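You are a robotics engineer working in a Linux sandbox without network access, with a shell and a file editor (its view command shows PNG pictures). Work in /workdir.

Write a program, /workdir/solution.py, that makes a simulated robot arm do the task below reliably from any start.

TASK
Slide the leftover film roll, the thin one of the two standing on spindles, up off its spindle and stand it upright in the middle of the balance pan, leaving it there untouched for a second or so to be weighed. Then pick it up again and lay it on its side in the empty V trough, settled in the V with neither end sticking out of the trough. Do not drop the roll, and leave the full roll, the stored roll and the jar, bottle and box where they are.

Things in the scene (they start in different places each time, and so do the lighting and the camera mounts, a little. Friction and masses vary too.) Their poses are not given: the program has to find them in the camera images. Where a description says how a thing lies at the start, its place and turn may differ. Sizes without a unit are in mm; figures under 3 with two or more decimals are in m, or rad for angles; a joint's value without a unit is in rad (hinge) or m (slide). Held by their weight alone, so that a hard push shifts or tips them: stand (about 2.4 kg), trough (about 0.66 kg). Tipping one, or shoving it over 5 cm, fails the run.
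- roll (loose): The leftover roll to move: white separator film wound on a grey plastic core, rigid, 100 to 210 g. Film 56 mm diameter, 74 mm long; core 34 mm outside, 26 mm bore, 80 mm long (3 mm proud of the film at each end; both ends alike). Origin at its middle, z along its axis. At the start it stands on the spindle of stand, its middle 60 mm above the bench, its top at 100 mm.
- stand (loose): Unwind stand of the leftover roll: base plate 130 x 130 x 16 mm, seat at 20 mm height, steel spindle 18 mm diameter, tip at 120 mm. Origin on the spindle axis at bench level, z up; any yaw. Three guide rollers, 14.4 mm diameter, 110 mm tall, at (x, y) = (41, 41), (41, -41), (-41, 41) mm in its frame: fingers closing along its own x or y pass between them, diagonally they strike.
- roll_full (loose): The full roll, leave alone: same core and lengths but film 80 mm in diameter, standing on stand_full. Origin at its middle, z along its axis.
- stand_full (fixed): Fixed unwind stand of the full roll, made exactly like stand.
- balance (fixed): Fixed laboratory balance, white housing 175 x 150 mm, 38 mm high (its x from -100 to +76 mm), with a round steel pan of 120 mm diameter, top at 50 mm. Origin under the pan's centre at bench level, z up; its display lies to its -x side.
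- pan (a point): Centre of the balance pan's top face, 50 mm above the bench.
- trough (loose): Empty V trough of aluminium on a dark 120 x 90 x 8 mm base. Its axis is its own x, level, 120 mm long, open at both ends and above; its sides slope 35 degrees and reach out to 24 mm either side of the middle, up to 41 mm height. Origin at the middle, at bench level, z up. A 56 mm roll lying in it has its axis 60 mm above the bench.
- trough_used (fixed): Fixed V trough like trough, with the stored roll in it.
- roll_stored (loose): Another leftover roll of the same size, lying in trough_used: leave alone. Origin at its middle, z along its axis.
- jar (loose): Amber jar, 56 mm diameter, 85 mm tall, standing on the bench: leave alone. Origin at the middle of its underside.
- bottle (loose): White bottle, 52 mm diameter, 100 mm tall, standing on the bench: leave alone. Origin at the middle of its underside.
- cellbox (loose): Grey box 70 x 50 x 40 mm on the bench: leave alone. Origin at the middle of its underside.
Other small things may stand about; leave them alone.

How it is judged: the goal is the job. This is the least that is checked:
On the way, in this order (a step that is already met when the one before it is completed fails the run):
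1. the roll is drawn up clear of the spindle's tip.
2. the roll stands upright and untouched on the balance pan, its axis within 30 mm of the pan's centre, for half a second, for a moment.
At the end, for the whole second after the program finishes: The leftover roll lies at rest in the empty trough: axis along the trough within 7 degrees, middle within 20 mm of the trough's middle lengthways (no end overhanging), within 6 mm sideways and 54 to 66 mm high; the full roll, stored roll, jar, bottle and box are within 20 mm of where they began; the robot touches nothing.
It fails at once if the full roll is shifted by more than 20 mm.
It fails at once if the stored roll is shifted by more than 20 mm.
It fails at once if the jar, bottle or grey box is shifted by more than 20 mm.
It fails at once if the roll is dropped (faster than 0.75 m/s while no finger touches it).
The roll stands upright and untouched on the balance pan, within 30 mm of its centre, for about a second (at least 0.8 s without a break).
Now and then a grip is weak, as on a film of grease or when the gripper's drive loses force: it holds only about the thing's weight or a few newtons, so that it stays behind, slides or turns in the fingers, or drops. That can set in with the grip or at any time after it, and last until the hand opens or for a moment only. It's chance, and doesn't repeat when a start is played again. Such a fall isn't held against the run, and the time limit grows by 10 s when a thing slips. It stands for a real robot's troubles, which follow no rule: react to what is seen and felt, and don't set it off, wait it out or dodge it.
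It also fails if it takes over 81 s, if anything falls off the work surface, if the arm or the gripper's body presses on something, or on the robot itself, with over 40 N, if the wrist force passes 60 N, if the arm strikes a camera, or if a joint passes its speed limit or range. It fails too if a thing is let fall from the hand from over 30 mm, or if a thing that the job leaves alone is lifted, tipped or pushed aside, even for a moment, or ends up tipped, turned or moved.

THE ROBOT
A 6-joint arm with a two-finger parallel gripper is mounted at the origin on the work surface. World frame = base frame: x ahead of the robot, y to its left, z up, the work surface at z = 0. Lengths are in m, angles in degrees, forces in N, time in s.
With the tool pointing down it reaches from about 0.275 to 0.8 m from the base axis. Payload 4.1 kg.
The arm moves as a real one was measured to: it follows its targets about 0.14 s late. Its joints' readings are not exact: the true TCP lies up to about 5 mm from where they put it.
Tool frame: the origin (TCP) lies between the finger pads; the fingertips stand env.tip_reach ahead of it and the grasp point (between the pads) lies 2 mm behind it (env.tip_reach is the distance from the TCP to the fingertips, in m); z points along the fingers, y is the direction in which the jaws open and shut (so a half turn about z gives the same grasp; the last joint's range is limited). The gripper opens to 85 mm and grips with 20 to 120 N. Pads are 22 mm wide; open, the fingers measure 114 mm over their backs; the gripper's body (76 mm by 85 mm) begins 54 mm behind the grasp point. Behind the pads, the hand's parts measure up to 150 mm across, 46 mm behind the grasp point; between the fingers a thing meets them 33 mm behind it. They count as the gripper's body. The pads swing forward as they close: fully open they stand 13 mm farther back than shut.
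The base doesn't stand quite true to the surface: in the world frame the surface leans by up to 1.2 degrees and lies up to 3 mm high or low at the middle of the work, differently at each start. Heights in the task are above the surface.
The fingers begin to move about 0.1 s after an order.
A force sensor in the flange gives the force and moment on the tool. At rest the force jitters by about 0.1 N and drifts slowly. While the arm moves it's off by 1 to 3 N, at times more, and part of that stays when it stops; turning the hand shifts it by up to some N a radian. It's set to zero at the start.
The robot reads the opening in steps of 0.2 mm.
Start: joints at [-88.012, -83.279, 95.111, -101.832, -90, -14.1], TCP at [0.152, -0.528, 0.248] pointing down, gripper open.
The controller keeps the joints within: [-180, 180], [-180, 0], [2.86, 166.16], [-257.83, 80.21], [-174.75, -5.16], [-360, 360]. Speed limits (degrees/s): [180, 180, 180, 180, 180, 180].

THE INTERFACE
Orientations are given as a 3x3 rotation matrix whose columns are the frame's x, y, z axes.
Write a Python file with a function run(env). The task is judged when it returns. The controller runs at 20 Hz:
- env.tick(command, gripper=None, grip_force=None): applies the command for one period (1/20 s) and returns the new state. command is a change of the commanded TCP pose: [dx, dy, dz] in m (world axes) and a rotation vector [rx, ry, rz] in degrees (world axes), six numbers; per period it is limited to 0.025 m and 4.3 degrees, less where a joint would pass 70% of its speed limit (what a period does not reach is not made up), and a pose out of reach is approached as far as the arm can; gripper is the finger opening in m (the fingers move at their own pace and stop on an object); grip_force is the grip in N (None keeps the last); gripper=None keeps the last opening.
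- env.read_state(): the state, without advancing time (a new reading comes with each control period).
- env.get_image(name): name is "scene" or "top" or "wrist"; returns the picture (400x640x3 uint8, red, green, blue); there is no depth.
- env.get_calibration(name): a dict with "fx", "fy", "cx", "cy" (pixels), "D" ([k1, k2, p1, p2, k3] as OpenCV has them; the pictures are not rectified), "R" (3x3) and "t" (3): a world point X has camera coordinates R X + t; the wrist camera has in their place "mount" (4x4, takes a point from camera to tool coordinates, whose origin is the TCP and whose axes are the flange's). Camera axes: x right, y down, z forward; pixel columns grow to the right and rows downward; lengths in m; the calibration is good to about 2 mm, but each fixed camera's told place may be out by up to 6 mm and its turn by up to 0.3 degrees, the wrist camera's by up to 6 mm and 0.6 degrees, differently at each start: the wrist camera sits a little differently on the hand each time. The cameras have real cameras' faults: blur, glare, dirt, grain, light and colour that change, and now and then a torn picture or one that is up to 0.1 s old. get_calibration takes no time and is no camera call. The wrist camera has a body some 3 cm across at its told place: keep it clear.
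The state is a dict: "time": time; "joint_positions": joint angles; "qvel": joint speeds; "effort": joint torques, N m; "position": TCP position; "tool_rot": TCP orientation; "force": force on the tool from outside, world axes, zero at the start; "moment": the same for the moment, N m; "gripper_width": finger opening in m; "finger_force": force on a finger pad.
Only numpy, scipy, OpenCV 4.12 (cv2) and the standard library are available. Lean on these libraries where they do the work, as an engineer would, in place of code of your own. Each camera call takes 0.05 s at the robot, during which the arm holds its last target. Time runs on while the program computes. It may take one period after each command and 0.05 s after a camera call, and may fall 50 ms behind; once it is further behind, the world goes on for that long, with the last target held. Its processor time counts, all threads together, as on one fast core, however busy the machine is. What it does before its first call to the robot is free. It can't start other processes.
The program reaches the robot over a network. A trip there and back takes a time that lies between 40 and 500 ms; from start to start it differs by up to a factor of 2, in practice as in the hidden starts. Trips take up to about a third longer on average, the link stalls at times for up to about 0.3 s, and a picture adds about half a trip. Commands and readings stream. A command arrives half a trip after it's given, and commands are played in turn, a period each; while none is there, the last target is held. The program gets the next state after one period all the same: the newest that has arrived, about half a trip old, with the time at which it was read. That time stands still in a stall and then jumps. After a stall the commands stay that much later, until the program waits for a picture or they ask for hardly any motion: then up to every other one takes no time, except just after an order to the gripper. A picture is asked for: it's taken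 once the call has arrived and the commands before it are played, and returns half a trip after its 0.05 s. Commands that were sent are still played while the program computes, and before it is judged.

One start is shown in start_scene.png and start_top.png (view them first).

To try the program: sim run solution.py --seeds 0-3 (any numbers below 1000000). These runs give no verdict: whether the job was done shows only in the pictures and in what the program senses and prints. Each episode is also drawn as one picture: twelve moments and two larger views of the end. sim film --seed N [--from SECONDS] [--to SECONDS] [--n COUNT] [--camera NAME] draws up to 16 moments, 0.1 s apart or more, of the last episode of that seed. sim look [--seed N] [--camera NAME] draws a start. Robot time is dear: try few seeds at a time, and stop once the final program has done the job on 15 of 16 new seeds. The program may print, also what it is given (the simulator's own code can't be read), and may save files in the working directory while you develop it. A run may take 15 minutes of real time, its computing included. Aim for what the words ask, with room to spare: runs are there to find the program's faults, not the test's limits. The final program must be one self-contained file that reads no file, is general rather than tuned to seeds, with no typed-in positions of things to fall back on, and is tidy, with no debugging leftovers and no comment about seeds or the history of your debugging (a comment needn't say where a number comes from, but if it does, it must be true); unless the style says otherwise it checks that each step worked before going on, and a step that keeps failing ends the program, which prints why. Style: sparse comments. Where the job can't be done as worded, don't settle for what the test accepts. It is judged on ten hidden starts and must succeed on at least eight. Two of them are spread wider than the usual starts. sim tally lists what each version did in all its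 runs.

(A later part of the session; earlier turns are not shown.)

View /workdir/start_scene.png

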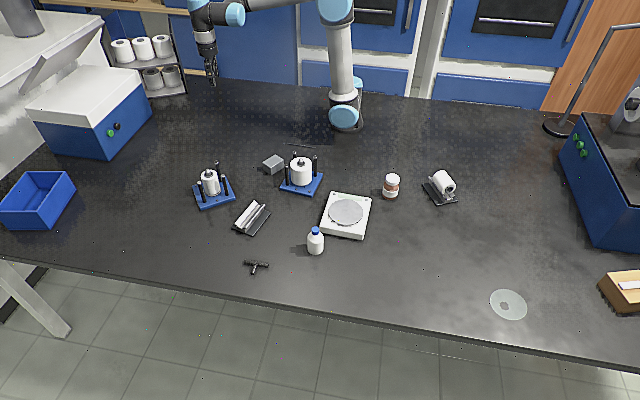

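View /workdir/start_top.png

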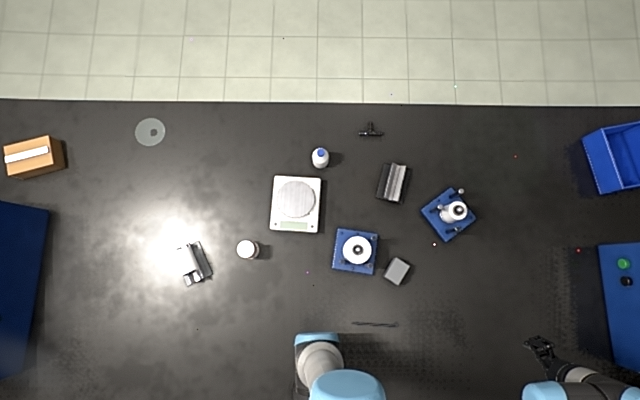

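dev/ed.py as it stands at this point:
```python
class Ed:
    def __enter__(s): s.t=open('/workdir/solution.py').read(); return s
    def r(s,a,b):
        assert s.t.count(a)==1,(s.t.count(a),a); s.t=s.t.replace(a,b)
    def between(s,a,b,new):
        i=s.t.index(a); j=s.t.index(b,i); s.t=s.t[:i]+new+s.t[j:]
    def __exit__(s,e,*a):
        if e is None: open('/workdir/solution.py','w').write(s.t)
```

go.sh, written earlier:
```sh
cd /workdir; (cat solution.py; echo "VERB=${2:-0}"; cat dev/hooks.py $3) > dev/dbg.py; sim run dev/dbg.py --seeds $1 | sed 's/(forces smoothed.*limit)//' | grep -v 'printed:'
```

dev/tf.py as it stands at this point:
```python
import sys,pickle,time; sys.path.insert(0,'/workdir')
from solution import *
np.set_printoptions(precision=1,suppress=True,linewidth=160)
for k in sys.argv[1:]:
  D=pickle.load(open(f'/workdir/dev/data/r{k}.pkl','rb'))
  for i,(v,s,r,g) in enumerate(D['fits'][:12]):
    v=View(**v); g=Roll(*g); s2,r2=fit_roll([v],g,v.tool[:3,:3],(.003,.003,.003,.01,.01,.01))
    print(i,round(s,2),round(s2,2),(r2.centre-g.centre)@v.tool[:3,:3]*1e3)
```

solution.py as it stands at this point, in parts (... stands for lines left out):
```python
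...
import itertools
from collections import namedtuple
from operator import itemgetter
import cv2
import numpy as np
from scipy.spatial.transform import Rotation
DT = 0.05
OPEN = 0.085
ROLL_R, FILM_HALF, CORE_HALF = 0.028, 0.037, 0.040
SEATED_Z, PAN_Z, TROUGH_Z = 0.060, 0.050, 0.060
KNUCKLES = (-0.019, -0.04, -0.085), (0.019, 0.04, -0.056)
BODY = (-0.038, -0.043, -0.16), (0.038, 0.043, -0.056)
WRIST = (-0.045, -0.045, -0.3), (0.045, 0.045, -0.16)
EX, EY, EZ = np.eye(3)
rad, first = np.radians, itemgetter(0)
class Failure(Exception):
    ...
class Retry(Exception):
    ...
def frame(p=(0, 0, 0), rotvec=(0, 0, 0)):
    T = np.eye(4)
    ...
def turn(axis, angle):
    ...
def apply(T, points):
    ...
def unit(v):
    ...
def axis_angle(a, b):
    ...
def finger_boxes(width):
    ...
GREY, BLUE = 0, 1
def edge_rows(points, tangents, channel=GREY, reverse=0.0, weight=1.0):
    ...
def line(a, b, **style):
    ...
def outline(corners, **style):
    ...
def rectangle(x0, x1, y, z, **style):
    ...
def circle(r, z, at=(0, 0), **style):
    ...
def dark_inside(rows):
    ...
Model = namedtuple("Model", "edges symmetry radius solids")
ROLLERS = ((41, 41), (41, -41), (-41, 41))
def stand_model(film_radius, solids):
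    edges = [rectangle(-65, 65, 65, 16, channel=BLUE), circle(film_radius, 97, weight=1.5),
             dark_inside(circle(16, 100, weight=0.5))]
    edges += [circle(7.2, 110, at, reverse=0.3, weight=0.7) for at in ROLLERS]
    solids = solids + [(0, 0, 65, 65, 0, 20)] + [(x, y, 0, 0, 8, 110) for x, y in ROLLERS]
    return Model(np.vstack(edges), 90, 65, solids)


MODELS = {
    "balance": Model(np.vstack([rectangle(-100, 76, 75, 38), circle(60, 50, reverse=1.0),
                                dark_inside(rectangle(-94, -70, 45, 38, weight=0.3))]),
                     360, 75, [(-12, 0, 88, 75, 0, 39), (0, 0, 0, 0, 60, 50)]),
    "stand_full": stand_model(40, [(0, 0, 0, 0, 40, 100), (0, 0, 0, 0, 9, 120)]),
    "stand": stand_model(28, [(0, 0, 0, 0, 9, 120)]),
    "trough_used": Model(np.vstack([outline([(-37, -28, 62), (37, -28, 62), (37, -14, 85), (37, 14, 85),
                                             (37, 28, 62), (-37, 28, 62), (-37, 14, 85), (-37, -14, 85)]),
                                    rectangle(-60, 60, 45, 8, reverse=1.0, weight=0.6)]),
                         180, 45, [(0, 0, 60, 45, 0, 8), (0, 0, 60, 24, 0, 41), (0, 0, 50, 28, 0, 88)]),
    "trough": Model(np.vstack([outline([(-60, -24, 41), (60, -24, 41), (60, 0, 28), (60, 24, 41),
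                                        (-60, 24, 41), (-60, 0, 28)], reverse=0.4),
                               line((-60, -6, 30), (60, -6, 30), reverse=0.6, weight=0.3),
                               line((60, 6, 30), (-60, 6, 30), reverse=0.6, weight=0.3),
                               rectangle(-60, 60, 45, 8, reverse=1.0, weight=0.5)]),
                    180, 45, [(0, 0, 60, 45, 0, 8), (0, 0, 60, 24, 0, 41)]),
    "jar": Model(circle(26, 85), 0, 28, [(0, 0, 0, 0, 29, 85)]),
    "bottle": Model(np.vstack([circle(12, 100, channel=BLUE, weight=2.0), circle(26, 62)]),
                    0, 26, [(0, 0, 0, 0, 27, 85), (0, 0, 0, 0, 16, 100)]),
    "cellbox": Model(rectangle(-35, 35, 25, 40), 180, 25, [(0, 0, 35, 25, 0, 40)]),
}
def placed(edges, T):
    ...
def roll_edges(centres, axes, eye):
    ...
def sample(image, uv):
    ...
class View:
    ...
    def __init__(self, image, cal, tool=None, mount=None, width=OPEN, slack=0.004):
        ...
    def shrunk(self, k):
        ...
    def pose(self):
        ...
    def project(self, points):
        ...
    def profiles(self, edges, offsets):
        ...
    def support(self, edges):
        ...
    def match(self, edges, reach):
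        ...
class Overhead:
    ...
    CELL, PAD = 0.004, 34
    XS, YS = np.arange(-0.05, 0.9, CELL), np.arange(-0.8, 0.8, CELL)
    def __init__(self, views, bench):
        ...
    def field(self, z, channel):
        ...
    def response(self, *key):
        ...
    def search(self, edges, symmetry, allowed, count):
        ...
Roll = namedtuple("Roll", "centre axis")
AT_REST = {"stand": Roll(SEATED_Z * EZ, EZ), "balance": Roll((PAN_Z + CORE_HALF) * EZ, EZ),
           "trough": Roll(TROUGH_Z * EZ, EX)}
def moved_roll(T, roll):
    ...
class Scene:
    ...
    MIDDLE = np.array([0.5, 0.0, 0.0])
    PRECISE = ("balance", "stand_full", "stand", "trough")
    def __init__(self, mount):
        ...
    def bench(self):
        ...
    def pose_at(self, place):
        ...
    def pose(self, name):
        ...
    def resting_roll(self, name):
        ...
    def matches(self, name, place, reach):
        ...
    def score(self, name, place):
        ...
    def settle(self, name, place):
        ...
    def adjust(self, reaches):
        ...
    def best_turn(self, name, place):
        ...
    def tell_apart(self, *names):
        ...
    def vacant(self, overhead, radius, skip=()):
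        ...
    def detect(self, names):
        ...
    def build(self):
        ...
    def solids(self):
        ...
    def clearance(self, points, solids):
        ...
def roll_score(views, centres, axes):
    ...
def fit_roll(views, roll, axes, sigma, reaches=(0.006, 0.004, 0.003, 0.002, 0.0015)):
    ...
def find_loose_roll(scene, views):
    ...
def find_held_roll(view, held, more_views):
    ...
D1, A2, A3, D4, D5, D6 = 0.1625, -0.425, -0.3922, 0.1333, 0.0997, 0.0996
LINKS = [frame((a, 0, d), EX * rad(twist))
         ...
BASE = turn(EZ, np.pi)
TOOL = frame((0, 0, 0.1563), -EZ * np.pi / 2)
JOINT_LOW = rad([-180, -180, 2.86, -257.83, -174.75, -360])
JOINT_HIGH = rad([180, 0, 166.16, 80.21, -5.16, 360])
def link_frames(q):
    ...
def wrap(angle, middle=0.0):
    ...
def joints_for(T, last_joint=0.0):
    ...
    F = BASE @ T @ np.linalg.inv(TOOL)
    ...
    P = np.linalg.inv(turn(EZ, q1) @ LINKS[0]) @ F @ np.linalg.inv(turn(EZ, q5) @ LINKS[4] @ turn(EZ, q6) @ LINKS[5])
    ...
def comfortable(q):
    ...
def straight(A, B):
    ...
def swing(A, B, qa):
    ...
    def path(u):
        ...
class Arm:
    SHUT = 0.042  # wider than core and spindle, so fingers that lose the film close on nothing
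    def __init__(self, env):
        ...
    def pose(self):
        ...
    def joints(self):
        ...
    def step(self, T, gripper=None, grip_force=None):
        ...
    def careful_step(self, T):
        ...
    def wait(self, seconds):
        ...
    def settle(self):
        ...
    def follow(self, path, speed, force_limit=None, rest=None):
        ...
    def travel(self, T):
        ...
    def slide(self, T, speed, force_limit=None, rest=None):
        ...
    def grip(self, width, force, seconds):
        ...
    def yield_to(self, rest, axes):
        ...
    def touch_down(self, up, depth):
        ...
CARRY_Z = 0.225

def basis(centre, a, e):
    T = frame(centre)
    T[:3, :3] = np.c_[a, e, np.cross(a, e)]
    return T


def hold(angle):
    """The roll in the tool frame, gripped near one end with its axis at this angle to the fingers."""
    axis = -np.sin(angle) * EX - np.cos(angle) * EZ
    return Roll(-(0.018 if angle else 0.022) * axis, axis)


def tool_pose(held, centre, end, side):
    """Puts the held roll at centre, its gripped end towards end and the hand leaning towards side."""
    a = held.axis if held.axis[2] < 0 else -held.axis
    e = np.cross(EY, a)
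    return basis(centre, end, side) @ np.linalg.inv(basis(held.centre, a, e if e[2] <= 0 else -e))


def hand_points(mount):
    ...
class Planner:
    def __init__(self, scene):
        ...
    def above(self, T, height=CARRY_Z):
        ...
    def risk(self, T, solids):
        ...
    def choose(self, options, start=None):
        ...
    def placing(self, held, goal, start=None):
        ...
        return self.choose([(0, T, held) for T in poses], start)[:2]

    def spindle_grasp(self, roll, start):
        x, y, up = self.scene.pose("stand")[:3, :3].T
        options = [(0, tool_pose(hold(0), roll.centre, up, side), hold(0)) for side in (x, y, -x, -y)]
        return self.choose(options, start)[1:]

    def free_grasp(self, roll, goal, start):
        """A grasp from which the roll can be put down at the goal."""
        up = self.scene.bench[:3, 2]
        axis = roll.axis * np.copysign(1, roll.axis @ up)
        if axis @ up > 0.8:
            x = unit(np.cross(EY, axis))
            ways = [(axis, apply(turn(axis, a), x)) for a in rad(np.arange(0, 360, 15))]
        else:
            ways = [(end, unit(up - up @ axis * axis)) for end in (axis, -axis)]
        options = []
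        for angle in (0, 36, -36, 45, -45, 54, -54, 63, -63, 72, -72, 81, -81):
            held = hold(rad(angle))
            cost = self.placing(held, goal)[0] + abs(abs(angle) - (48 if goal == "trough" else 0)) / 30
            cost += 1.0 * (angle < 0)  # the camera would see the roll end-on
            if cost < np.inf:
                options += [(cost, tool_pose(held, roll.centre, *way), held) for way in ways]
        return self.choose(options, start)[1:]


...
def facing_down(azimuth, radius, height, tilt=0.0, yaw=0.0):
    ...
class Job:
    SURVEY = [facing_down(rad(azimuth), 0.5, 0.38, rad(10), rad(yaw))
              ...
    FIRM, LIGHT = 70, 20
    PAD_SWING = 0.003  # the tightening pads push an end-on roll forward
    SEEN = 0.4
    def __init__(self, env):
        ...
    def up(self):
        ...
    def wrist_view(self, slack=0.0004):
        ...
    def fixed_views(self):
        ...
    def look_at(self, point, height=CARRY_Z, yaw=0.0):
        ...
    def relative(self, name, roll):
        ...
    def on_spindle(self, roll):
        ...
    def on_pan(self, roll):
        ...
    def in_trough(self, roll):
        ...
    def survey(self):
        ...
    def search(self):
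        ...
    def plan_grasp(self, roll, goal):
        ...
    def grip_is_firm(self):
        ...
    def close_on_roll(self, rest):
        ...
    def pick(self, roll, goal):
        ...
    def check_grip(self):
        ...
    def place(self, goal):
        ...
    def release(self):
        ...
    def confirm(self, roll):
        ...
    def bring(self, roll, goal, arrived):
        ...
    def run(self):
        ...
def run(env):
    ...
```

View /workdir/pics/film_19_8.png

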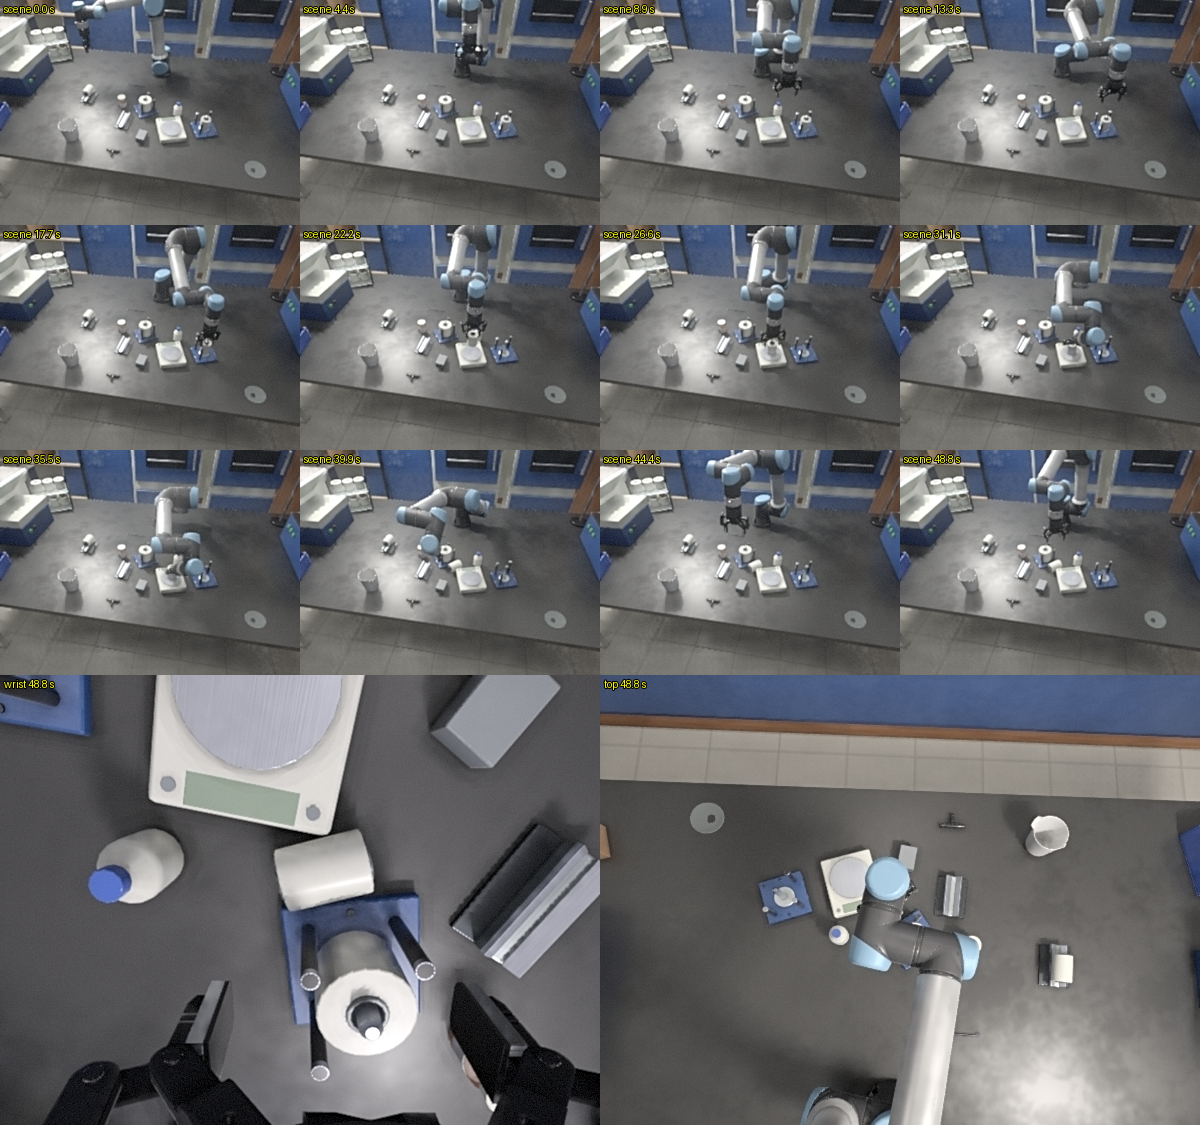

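```bash
cd /workdir/dev; python3 - <<'E'
from ed import Ed
with Ed() as e:
    e.between('def hold(angle)','def tool_pose','''def hold(angle, off_centre=0.022, shallow=0.0):
    """The roll in the tool frame, gripped towards one end with its axis at this angle to the fingers."""
    axis = -np.sin(angle) * EX - np.cos(angle) * EZ
    return Roll(shallow * EZ - off_centre * axis, axis)


''')
    e.between('            ways = [(end, unit(up','\n\n# ----','''            ways = [(end, apply(turn(axis, rad(a)), unit(up - up @ axis * axis)))
                    for end in (axis, -axis) for a in ((0, 10, -10, 20, -20) if cramped else (0,))]
        depths = ((0.018, 0.0), (0.018, 0.007), (0.003, 0.007)) if cramped else ((0.018, 0.0),)
        options = []
        for angle, depth in itertools.product((0, *range(36, 90, 9), *range(-36, -90, -9)), depths):
            held = hold(rad(angle), *depth)
            cost = self.placing(held, goal)[0] + abs(abs(angle) - (48 if goal == "trough" else 0)) / 30
            cost += 1.0 * (angle < 0)  # the camera would see the roll end-on
            if cost < np.inf:
                options += [(cost, tool_pose(held, roll.centre, *way), held) for way in ways]
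        cost, T, held = self.choose(options, start)
        return (T, held) if cramped or cost < 7 else self.free_grasp(roll, goal, start, True)
''')
    e.r('def free_grasp(self, roll, goal, start):','def free_grasp(self, roll, goal, start, cramped=False):')
    e.r('(0, 0, 65, 65, 0, 20)','(0, 0, 65, 65, 0, 17)')
E
cat > ff.py <<'E'
import sys,pickle
for k in sys.argv[1:]:
    l=0;o=[]
    for T,s in pickle.load(open(f'/workdir/dev/data/r{k}.pkl','rb'))['log']:
        if abs(s['finger_force']-l)>6: l=s['finger_force']; o.append(f"{s['time']:.1f}:{l:.0f}")
    print(k,*o)
E
python3 ff.py 466133 262999; bash go.sh 9-16
```

```text
466133 16.4:20 17.3:0 18.0:21 18.4:73 21.6:0 32.4:22 32.8:74 41.3:0 47.9:22 48.2:11 48.8:0 49.5:22 49.9:74 50.7:67 60.4:0
262999 16.6:22 17.0:74 26.5:0 32.9:21 33.3:38 33.8:0 34.5:21 34.9:74 39.1:0
seed 9: ran (51.08 s, 3.46 s of it while the program computed)
  peaks : {'wrist_N': 9.69, 'joint_speed': 0.35}
    14.7 survey min (0.55, 'trough_used') mount [-1.9  0.5 -0.2 -4.9 -2.5 -1.5] roll [ 0.   0.1 60. ]
    28.3 placed balance [ 0.  0. 90.] gap 58
    30.4 confirm balance [-1.1  1.5 90.2] [ 0.1  0.1 57.3] score 0.77
    30.9 grasp angle 54 gap 45
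    46.5 placed trough [ 0. -0. 60.] gap 20
    49.7 confirm trough [-3.7  0.7 59.9] [57.3 -0.1  0.1] score 0.80
    done: the roll was weighed and lies in the trough
    id 307508
seed 10: ran (46.11 s, 2.22 s of it while the program computed)
  peaks : {'wrist_N': 11.12, 'joint_speed': 0.55}
    13.2 survey min (0.66, 'trough_used') mount [ 3.3 -1.6 -3.5  0.4  2.1  1.9] roll [ 0.3 -0.1 60. ]
    26.3 placed balance [ 0. -0. 90.] gap 58
    28.4 confirm balance [ 0.6  1.  90.5] [ 0.1 -0.1 57.3] score 0.82
    28.9 grasp angle 45 gap 46
    42.4 placed trough [-0. -0. 60.] gap 21
    44.7 confirm trough [ 3.3 -0.7 59.8] [57.3 -0.1 -0. ] score 0.80
    done: the roll was weighed and lies in the trough
    id 221908
seed 11: ran (47.28 s, 2.84 s of it while the program computed)
  peaks : {'wrist_N': 9.31, 'joint_speed': 0.51}
    12.5 survey min (0.57, 'bottle') mount [ 0.6 -0.7 -6.   3.  -9.1 -4.3] roll [-0.1  0.1 60. ]
    the grip feels weak: gripping again
    26.5 placed balance [ 0.  0. 90.] gap 58
    28.6 confirm balance [-1.1  0.6 90.3] [-0.  -0.2 57.3] score 0.69
    29.1 grasp angle 45 gap 45
    43.6 placed trough [-0.  0. 60.] gap 19
    46.0 confirm trough [-4.4 -0.9 59.3] [57.3  0.   0.1] score 0.78
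    done: the roll was weighed and lies in the trough
    id 214106
seed 12: ran (45.57 s, 3.11 s of it while the program computed)
  peaks : {'wrist_N': 13.92, 'joint_speed': 0.53}
    12.4 survey min (0.57, 'trough_used') mount [ 0.4  1.3  1.5  2.5  4.3 -3.2] roll [-0.2  0.2 60. ]
    25.1 placed balance [-0. -0. 90.] gap 57
    27.2 confirm balance [-0.9 -0.9 90.2] [ 0.2 -0.1 57.3] score 0.77
    27.7 grasp angle 45 gap 46
    41.9 placed trough [ 0. -0. 60.] gap 20
    44.2 confirm trough [-1.8  1.4 60. ] [57.3  0.   0. ] score 0.76
    done: the roll was weighed and lies in the trough
    id 40103
seed 13: ran (48.44 s, 1.92 s of it while the program computed)
  peaks : {'wrist_N': 7.45, 'joint_speed': 0.48}
    12.2 survey min (0.57, 'trough_used') mount [-1.2  0.6 -1.6 -1.4 -5.1 -2.8] roll [-0.2  0.5 60. ]
    the grip feels weak: gripping again
    27.2 placed balance [-0.  0. 90.] gap 59
    29.3 confirm balance [-0.8 -0.8 90.4] [-0.   0.1 57.3] score 0.74
    29.8 grasp angle 45 gap 47
    the grip feels weak: gripping again
    44.8 placed trough [ 0.  0. 60.] gap 20
    47.1 confirm trough [-1.1  0.3 59.7] [57.3 -0.2 -0. ] score 0.76
    done: the roll was weighed and lies in the trough
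    id 147966
seed 14: ran (44.68 s, 1.97 s of it while the program computed)
  peaks : {'wrist_N': 9.18, 'joint_speed': 0.55}
    12.4 survey min (0.63, 'bottle') mount [-1.1  0.8 -2.5  1.5  3.  -1.3] roll [-0.   0.4 60. ]
    23.8 placed balance [ 0. -0. 90.] gap 58
    25.9 confirm balance [-0.6  0.7 90.5] [-0.  -0.1 57.3] score 0.85
    26.4 grasp angle 45 gap 46
    41.0 placed trough [ 0. -0. 60.] gap 19
    43.3 confirm trough [ 2.6 -1.5 59.7] [57.3 -0.2 -0. ] score 0.76
    done: the roll was weighed and lies in the trough
    id 129705
seed 15: ran (47.25 s, 2.17 s of it while the program computed)
  peaks : {'wrist_N': 13.41, 'joint_speed': 0.3}
    13.5 survey min (0.57, 'trough_used') mount [ 6.   2.5 -0.3  9.4  2.7 -2.9] roll [-0.2  0.  60. ]
    25.5 placed balance [ 0.  0. 90.] gap 56
    27.6 confirm balance [ 0.   0.1 90. ] [ 0.1 -0.1 57.3] score 0.81
    28.1 grasp angle 45 gap 45
    43.6 placed trough [ 0.  0. 60.] gap 20
    45.9 confirm trough [-0.7 -0.7 59.9] [57.3 -0.2 -0. ] score 0.61
    done: the roll was weighed and lies in the trough
    id 124028
seed 16: ran (45.82 s, 2.8 s of it while the program computed)
  peaks : {'wrist_N': 8.4, 'joint_speed': 0.48}
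    11.9 survey min (0.61, 'trough_used') mount [ 1.3  1.   1.1  5.4 -3.7 -5.4] roll [-0.1 -0.  60. ]
    24.2 placed balance [ 0.  0. 90.] gap 58
    26.2 confirm balance [ 0.3  1.2 90.2] [ 0.  -0.  57.3] score 0.81
    26.7 grasp angle 45 gap 46
    42.1 placed trough [ 0. -0. 60.] gap 19
    44.5 confirm trough [ 3.5 -1.7 59.6] [57.3  0.1 -0.1] score 0.74
    done: the roll was weighed and lies in the trough
    id 499618
seed 9 drawn, picture: /workdir/pics/film_27_9.png
seed 10 drawn, picture: /workdir/pics/film_27_10.png
seed 11 drawn, picture: /workdir/pics/film_27_11.png
seed 12 drawn, picture: /workdir/pics/film_27_12.png
seed 13 drawn, picture: /workdir/pics/film_27_13.png
seed 14 drawn, picture: /workdir/pics/film_27_14.png
seed 15 drawn, picture: /workdir/pics/film_27_15.png
seed 16 drawn, picture: /workdir/pics/film_27_16.png
8 run
```

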